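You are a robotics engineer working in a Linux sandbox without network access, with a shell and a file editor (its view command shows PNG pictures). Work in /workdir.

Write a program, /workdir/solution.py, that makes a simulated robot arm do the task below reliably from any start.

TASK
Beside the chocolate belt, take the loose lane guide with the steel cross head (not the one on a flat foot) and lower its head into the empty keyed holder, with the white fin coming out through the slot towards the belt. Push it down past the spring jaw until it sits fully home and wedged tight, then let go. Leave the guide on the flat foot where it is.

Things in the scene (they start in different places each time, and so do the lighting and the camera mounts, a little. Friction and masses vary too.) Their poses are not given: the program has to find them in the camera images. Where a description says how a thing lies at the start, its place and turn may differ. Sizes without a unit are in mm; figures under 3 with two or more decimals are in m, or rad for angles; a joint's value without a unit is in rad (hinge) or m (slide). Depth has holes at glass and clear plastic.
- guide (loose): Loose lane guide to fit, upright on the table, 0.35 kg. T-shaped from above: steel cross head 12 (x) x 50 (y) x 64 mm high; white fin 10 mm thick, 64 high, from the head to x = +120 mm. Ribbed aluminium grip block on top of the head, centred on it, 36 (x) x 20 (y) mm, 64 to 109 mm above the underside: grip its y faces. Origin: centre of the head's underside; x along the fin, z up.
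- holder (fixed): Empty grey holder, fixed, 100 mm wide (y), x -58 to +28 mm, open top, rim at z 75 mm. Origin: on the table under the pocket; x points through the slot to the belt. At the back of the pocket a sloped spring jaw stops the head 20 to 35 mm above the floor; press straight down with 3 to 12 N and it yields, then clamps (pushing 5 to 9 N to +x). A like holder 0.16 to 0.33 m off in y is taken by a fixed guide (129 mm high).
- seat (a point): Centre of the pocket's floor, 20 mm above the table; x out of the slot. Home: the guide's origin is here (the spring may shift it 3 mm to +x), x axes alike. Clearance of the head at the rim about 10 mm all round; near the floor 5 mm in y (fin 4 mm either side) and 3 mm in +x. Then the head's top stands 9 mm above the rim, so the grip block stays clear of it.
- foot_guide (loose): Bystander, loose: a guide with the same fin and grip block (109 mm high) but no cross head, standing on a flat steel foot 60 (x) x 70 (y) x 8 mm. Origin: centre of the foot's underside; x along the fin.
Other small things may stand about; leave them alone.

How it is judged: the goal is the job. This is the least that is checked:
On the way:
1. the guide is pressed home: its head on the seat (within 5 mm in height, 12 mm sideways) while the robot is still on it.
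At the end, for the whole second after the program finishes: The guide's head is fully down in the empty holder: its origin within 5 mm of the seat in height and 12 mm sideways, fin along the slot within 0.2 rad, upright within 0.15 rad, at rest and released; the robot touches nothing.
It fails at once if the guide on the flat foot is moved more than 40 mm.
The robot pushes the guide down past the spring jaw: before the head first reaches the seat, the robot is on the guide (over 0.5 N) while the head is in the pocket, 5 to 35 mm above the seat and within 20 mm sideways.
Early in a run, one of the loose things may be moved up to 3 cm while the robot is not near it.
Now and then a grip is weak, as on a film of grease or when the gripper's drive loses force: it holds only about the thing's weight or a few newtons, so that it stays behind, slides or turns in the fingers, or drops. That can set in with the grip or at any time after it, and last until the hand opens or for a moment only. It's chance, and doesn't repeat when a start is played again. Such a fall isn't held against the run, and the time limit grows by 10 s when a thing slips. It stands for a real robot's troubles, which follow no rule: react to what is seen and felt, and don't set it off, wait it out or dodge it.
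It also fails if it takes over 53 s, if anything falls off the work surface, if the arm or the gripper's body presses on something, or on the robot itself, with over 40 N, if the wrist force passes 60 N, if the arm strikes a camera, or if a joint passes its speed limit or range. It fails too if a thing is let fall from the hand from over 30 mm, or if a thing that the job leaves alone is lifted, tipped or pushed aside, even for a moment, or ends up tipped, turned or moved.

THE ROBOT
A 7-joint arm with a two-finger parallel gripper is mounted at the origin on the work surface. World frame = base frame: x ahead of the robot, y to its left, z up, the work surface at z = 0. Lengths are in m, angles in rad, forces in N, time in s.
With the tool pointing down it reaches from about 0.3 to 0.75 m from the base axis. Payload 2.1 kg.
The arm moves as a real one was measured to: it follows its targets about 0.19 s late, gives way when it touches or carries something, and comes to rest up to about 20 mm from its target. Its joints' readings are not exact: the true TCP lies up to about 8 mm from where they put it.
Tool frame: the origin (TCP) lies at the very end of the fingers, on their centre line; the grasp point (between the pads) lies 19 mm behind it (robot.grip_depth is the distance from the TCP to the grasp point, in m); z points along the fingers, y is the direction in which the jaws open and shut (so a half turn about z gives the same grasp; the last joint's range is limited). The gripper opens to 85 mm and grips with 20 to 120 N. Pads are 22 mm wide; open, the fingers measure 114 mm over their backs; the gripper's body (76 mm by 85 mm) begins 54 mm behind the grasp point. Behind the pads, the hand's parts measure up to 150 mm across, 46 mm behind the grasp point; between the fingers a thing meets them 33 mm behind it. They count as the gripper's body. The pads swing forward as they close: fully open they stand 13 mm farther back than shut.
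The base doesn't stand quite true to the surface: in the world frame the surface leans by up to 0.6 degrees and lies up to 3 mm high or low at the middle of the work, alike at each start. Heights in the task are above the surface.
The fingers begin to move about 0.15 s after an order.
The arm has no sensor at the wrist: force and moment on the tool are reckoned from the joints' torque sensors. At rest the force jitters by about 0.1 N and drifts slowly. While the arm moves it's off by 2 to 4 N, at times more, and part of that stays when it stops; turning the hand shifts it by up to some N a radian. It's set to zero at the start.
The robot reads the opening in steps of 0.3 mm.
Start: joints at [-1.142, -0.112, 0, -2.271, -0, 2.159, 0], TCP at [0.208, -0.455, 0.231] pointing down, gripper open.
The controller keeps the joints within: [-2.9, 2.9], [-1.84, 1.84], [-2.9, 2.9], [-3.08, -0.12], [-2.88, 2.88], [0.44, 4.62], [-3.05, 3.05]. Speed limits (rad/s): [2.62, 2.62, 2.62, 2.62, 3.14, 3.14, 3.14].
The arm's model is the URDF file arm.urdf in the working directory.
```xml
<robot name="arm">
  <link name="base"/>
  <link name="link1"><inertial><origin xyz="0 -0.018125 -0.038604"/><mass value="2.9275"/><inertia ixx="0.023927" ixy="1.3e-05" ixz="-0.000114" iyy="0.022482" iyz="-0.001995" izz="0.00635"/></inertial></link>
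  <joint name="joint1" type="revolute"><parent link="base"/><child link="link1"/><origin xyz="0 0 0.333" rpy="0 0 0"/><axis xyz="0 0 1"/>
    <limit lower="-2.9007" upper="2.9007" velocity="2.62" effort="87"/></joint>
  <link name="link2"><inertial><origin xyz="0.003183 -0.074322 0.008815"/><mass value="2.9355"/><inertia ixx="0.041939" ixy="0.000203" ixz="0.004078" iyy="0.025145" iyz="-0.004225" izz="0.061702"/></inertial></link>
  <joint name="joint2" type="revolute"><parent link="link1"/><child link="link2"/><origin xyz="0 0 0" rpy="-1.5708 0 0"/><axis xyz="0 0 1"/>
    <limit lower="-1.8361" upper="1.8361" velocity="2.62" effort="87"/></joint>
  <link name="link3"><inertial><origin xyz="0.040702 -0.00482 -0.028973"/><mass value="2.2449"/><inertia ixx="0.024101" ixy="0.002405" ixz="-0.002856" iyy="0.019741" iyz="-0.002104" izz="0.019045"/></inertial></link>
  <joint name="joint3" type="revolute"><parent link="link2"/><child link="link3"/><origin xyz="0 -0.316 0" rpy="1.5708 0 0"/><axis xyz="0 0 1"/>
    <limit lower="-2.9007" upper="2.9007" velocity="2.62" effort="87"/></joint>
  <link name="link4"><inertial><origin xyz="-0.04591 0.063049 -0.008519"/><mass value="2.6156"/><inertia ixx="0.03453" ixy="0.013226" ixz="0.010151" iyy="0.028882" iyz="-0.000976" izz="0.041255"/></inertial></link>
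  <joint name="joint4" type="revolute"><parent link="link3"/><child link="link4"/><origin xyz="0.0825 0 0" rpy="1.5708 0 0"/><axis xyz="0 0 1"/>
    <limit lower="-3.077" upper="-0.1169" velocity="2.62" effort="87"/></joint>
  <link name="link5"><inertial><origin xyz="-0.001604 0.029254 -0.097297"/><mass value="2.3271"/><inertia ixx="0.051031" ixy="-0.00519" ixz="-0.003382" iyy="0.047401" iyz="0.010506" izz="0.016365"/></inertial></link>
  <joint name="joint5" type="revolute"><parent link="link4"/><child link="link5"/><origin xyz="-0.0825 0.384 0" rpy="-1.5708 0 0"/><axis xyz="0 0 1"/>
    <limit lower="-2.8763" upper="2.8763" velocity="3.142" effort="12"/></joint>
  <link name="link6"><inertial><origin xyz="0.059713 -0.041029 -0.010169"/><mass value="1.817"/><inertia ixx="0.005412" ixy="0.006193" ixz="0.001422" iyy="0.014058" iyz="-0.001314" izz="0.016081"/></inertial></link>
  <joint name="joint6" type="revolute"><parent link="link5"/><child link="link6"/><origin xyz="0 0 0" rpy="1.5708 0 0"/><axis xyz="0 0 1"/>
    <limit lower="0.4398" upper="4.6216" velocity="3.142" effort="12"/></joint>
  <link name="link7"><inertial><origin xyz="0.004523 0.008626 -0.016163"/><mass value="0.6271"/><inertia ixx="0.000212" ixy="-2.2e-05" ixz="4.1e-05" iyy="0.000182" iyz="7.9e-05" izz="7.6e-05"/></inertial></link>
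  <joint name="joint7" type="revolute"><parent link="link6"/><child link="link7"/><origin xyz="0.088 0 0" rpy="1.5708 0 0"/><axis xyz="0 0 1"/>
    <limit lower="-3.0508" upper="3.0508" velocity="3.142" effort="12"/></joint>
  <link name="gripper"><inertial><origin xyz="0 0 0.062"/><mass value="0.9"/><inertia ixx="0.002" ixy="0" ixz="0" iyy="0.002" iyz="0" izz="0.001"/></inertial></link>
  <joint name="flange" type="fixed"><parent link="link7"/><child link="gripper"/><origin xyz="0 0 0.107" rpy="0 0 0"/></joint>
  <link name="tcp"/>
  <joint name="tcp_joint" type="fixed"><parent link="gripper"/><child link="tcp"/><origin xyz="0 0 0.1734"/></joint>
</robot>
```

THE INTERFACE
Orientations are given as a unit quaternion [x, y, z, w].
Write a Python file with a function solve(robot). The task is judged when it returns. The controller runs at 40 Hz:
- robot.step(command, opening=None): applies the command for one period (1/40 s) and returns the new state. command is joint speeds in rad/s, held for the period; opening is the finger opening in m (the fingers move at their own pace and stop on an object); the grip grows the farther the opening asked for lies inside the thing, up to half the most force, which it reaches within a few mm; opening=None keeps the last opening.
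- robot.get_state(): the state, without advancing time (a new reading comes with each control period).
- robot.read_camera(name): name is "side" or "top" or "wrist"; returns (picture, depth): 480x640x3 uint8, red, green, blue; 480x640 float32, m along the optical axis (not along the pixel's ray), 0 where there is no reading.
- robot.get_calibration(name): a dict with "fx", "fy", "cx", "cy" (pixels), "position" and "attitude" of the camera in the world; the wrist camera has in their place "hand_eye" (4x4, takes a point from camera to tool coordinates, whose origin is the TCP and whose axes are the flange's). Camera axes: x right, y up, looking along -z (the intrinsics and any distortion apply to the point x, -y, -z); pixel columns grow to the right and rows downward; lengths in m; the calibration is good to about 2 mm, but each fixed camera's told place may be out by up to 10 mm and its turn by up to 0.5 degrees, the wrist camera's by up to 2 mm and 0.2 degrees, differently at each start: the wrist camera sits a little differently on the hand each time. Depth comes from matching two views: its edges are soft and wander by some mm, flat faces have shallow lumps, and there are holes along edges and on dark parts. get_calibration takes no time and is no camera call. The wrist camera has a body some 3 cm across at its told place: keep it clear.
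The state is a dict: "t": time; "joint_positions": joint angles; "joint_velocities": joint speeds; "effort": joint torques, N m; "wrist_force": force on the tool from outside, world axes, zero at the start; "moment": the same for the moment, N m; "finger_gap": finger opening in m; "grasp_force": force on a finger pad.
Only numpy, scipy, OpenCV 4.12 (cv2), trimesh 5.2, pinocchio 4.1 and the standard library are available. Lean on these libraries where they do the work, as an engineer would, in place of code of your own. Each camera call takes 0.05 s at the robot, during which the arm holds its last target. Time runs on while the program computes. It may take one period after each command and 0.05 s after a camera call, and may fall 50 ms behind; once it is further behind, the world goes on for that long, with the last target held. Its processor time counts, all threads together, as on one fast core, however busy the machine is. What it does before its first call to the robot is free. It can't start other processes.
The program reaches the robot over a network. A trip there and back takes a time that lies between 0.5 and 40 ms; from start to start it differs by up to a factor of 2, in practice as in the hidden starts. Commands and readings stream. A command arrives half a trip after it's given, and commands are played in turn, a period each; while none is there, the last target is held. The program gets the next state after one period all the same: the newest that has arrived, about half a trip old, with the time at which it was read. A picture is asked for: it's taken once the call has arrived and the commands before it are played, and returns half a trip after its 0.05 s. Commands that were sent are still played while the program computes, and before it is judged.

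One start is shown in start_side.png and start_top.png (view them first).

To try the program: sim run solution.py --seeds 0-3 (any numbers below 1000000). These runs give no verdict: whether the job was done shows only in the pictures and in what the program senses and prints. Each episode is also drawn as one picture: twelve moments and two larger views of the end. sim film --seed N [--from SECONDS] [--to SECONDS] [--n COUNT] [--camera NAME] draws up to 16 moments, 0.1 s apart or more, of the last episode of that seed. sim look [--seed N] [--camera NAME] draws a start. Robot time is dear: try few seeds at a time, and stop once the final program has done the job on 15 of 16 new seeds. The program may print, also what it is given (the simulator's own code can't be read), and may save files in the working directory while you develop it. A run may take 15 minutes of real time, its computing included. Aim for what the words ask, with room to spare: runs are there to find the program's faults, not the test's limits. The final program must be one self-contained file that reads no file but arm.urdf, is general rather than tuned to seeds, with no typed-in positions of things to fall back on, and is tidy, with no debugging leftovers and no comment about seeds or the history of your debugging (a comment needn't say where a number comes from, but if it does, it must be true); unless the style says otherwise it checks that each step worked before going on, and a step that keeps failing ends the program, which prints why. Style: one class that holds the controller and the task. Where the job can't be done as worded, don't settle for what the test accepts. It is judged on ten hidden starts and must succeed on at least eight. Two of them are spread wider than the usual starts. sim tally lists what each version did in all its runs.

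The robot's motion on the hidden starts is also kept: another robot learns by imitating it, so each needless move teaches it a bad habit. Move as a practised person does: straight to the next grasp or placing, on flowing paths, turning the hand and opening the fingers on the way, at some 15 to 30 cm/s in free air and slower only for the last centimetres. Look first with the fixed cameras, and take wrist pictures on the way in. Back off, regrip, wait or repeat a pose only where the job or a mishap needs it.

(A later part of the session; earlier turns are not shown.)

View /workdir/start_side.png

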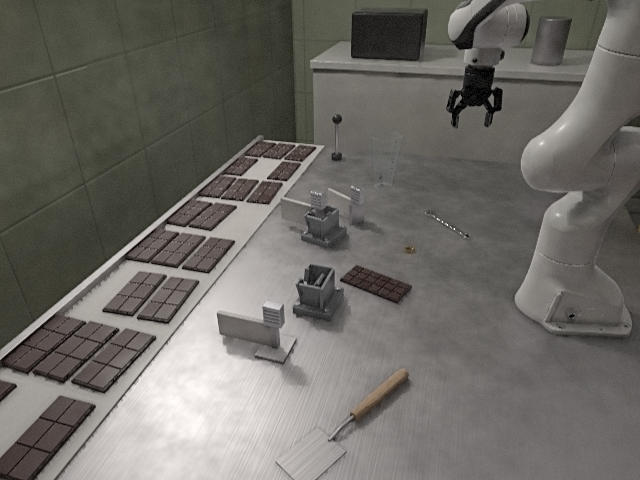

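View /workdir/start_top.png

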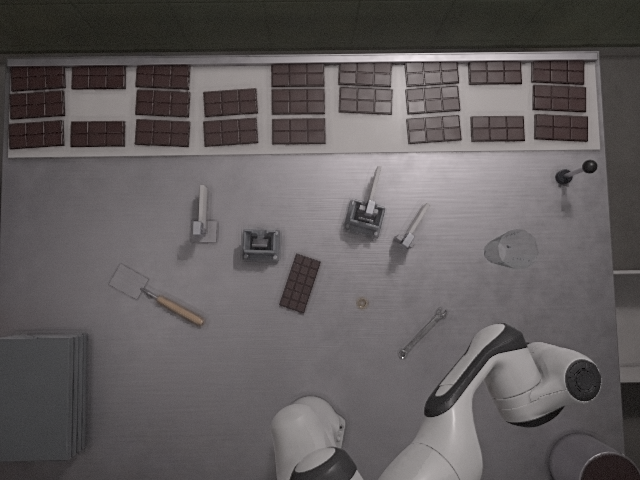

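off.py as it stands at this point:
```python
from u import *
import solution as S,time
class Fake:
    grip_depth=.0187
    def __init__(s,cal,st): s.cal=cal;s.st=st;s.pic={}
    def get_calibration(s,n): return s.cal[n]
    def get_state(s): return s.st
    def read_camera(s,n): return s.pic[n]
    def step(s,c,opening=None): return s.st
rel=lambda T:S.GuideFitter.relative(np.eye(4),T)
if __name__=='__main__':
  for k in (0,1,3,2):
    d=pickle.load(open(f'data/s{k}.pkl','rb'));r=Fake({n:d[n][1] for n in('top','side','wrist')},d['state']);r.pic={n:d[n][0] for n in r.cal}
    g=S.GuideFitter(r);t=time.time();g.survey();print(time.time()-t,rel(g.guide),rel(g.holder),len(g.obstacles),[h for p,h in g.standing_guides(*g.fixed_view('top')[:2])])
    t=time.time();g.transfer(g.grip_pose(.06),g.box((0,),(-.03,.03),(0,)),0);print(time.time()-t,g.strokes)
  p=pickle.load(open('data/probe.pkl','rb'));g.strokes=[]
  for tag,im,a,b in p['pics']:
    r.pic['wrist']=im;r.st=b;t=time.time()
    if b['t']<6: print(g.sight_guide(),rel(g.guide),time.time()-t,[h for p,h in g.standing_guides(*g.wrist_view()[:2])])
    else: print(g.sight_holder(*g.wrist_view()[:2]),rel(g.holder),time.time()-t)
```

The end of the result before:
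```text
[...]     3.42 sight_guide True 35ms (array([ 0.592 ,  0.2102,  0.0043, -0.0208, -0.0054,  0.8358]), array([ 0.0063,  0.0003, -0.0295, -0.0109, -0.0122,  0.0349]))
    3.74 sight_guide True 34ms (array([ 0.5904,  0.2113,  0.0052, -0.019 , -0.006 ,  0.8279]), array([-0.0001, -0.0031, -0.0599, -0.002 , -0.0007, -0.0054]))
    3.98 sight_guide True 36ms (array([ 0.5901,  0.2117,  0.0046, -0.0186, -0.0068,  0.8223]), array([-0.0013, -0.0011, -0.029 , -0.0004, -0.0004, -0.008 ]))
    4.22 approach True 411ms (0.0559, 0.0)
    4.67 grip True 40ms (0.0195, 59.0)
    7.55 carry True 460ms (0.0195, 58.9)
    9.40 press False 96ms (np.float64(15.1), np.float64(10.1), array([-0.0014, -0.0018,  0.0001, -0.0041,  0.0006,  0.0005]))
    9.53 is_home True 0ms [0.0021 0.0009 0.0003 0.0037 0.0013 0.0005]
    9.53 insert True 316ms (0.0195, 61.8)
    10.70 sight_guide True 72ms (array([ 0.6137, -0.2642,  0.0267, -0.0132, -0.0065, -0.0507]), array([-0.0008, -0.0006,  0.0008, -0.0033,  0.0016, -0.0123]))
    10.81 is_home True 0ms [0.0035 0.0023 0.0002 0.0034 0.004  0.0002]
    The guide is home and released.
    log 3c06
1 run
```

```bash
cd /workdir; sim run solution.py --seeds 100-107 | grep -v printed
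```

```text
seed 100: ran (12.17 s, 0.14 s of it while the program computed)
  peaks (forces smoothed over 0.04 s; joint_speed as a share of its limit): {'wrist_N': 12.69, 'joint_speed': 0.66}
    The guide is home and released.
seed 101: ran (11.12 s, 0.13 s of it while the program computed)
  peaks (forces smoothed over 0.04 s; joint_speed as a share of its limit): {'wrist_N': 14.34, 'joint_speed': 0.61}
    The guide is home and released.
seed 102: ran (10.93 s, 0.14 s of it while the program computed)
  peaks (forces smoothed over 0.04 s; joint_speed as a share of its limit): {'wrist_N': 15.47, 'joint_speed': 0.29}
    The guide is home and released.
seed 103: ran (11.71 s, 0.12 s of it while the program computed)
  peaks (forces smoothed over 0.04 s; joint_speed as a share of its limit): {'wrist_N': 14.51, 'joint_speed': 0.5}
    The guide is home and released.
seed 104: ran (12.22 s, 0.12 s of it while the program computed)
  peaks (forces smoothed over 0.04 s; joint_speed as a share of its limit): {'wrist_N': 12.85, 'joint_speed': 0.55}
    The guide is home and released.
seed 105: ran (10.8 s, 0.11 s of it while the program computed)
  peaks (forces smoothed over 0.04 s; joint_speed as a share of its limit): {'wrist_N': 11.83, 'joint_speed': 0.43}
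    The guide is home and released.
seed 106: ran (11.23 s, 0.14 s of it while the program computed)
  peaks (forces smoothed over 0.04 s; joint_speed as a share of its limit): {'wrist_N': 16.68, 'joint_speed': 0.61}
    The guide is home and released.
seed 107: ran (12.23 s, 0.11 s of it while the program computed)
  peaks (forces smoothed over 0.04 s; joint_speed as a share of its limit): {'wrist_N': 11.96, 'joint_speed': 0.65}
    The guide is home and released.
seed 100 drawn, picture: /workdir/pics/film_51_100.png
seed 101 drawn, picture: /workdir/pics/film_51_101.png
seed 102 drawn, picture: /workdir/pics/film_51_102.png
seed 103 drawn, picture: /workdir/pics/film_51_103.png
seed 104 drawn, picture: /workdir/pics/film_51_104.png
seed 105 drawn, picture: /workdir/pics/film_51_105.png
seed 106 drawn, picture: /workdir/pics/film_51_106.png
seed 107 drawn, picture: /workdir/pics/film_51_107.png
8 run
```

```bash
cd /workdir; sim run solution.py --seeds 108-115 | grep -Ev "printed|drawn"; sim tally | tail -8; python3 -c "
import cv2,numpy as np,glob
I=[cv2.resize(cv2.imread(glob.glob(f'pics/film_*_{k}.png')[0])[675:],None,fx=.8,fy=.8,interpolation=cv2.INTER_AREA) for k in range(100,116)]
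for j in (0,1): cv2.imwrite(f'pics/e{j}.png',np.vstack([np.hstack(I[8*j+2*r:8*j+2*r+2]) for r in range(4)]))"
```

View /workdir/pics/e0.png

View /workdir/pics/e1.png

```text
seed 108: ran (11.75 s, 0.14 s of it while the program computed)
  peaks (forces smoothed over 0.04 s; joint_speed as a share of its limit): {'wrist_N': 16.62, 'joint_speed': 0.34}
    The guide is home and released.
seed 109: ran (13.31 s, 0.12 s of it while the program computed)
  peaks (forces smoothed over 0.04 s; joint_speed as a share of its limit): {'wrist_N': 19.99, 'joint_speed': 0.34}
    The guide is home and released.
seed 110: ran (12.08 s, 0.13 s of it while the program computed)
  peaks (forces smoothed over 0.04 s; joint_speed as a share of its limit): {'wrist_N': 16.39, 'joint_speed': 0.33}
    The guide is home and released.
seed 111: ran (10.2 s, 0.14 s of it while the program computed)
  peaks (forces smoothed over 0.04 s; joint_speed as a share of its limit): {'wrist_N': 16.38, 'joint_speed': 0.55}
    The guide is home and released.
seed 112: ran (11.44 s, 0.12 s of it while the program computed)
  peaks (forces smoothed over 0.04 s; joint_speed as a share of its limit): {'wrist_N': 14.69, 'joint_speed': 0.35}
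    The guide is home and released.
seed 113: ran (10.95 s, 0.12 s of it while the program computed)
  peaks (forces smoothed over 0.04 s; joint_speed as a share of its limit): {'wrist_N': 16.9, 'joint_speed': 0.62}
    The guide is home and released.
seed 114: ran (10.06 s, 0.12 s of it while the program computed)
  peaks (forces smoothed over 0.04 s; joint_speed as a share of its limit): {'wrist_N': 10.03, 'joint_speed': 0.57}
    The guide is home and released.
seed 115: ran (9.6 s, 0.13 s of it while the program computed)
  peaks (forces smoothed over 0.04 s; joint_speed as a share of its limit): {'wrist_N': 14.64, 'joint_speed': 0.55}
    The guide is home and released.
8 run
version 5, dev.py: 8 runs, on seeds 3-10; peak wrist force 22 N, highest fall 0 mm, largest shift of a thing to be left alone 0 mm
version 6, dev.py: 6 runs, on seeds 3-8; peak wrist force 33 N, highest fall 128 mm, largest shift of a thing to be left alone 0 mm
version 7, dev.py: 4 runs, on seeds 3-4,6-7; peak wrist force 23 N, highest fall 132 mm, largest shift of a thing to be left alone 0 mm
version 8, dev.py: 3 runs, on seeds 3-4,7; peak wrist force 33 N, highest fall 119 mm, largest shift of a thing to be left alone 9 mm
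version 9, dev.py: 3 runs, on seeds 3-5; peak wrist force 16 N, highest fall 103 mm, largest shift of a thing to be left alone 0 mm
version 10, dev.py: 6 runs, on seeds 11-16; peak wrist force 24 N, highest fall 0 mm, largest shift of a thing to be left alone 0 mm
version 11, dev.py: 3 runs, on seeds 11,14,16; peak wrist force 16 N, highest fall 0 mm, largest shift of a thing to be left alone 0 mm
version 12, solution.py as it stands: 16 runs, on seeds 100-115; peak wrist force 20 N, highest fall 0 mm, largest shift of a thing to be left alone 0 mm
```

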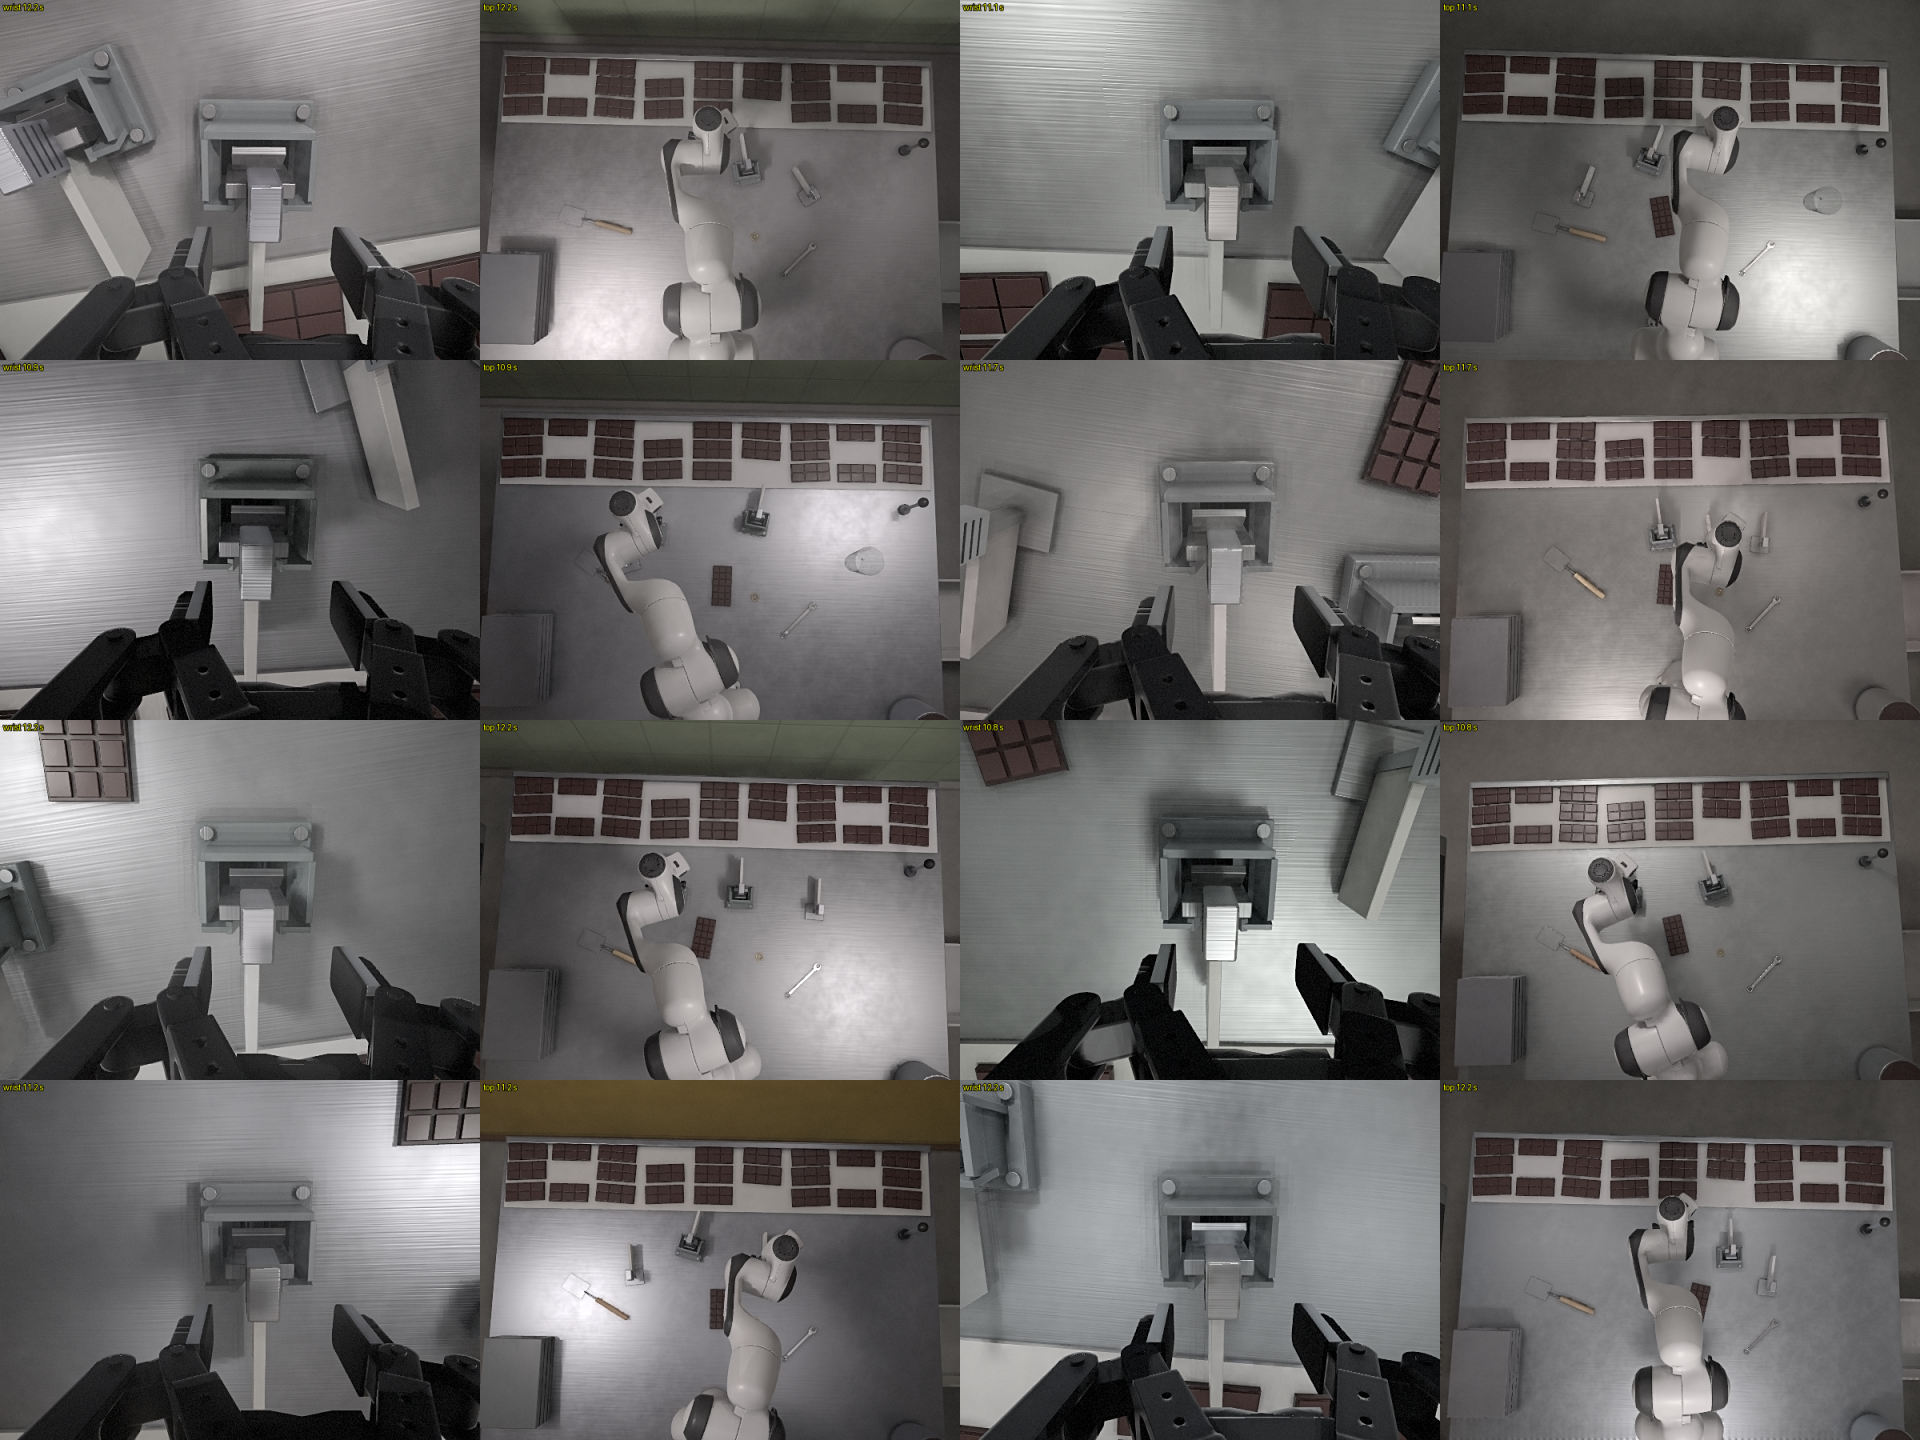

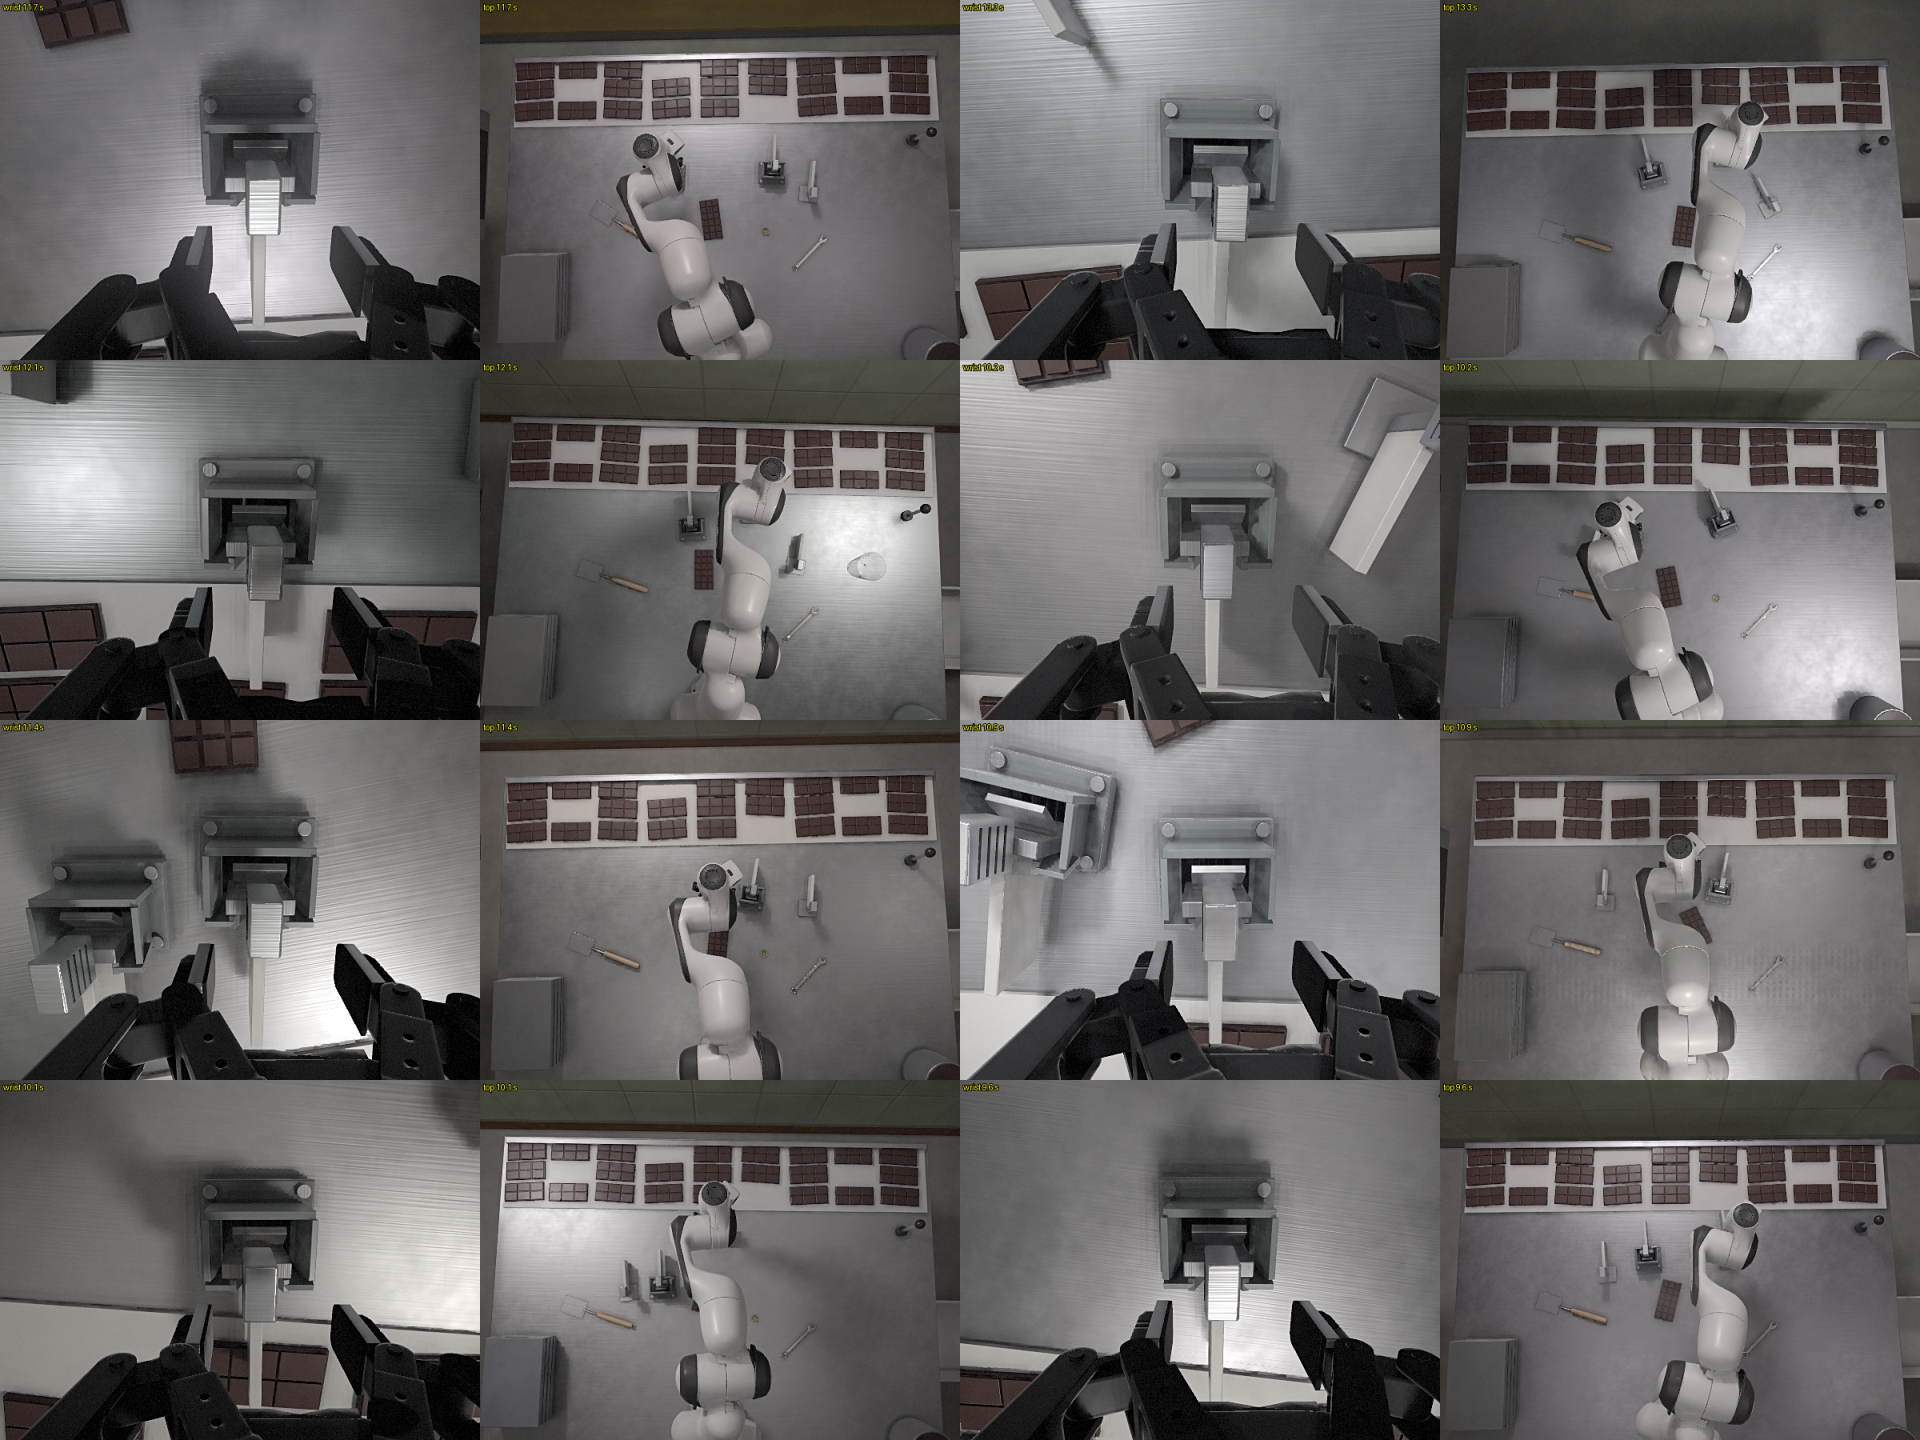

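```bash
cd /workdir; cat > off7.py <<'E'
from off import *
for k,t0 in (('629b',7.58),('57b6',6.04),('c2fe',7.14)):
    d=pickle.load(open(f'data/r_{k}.pkl','rb'));r=Fake(d['cal'],d['pics'][0][2]);r.pic['top']=d['pics'][0][1];g=S.GuideFitter(r);g.survey()
    n,im,a,b=min(d['pics'],key=lambda p:abs(p[3]['t']-t0));r.pic[n]=im;r.st=b;g.read_state(b);tb,P,_=g.wrist_view()
    print(k,'upright',g.find_guide(tb,P,1),'fallen',g.find_fallen(tb,P),rel(g.guide))
E
python3 off7.py; grep -nE "seed|debug|TODO|print\(|open\(" solution.py; sim tally | head -5; mkdir -p devfiles; mv a.py b.py c.py v.py u.py cap.py coarse.py dbg.py dev.py ed.py fault.py harness.py off*.py pl.py plant.py probe*.py tune*.py o.txt o2.txt devfiles/; ls
```

```text
629b upright False fallen True [ 0.6284  0.2489  0.0123  0.0909 -1.3799 -2.388 ]
57b6 upright False fallen True [ 0.5188  0.0648  0.0269 -1.5782  0.1538 -0.6613]
c2fe upright False fallen True [ 0.5179  0.1251  0.0294 -1.5804  0.1544 -0.282 ]
1039:                    print("The guide is home and released.")
1042:            print(f"Try {attempt + 1}: {trouble}.")
1050:        print("Stopped:", error)
version 1, cap.py: 4 runs, on seeds 0-3; peak wrist force 0 N, highest fall 0 mm, largest shift of a thing to be left alone 0 mm
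version 2, probe.py: 1 runs, on seeds 0; peak wrist force 2 N, highest fall 0 mm, largest shift of a thing to be left alone 0 mm
version 3, dev.py: 2 runs, on seeds 0-1; peak wrist force 16 N, highest fall 0 mm, largest shift of a thing to be left alone 0 mm
version 4, dev.py: 3 runs, on seeds 0-2; peak wrist force 25 N, highest fall 0 mm, largest shift of a thing to be left alone 0 mm
version 5, dev.py: 8 runs, on seeds 3-10; peak wrist force 22 N, highest fall 0 mm, largest shift of a thing to be left alone 0 mm
arm.urdf
data
devfiles
pics
solution.py
start_side.png
start_top.png
```

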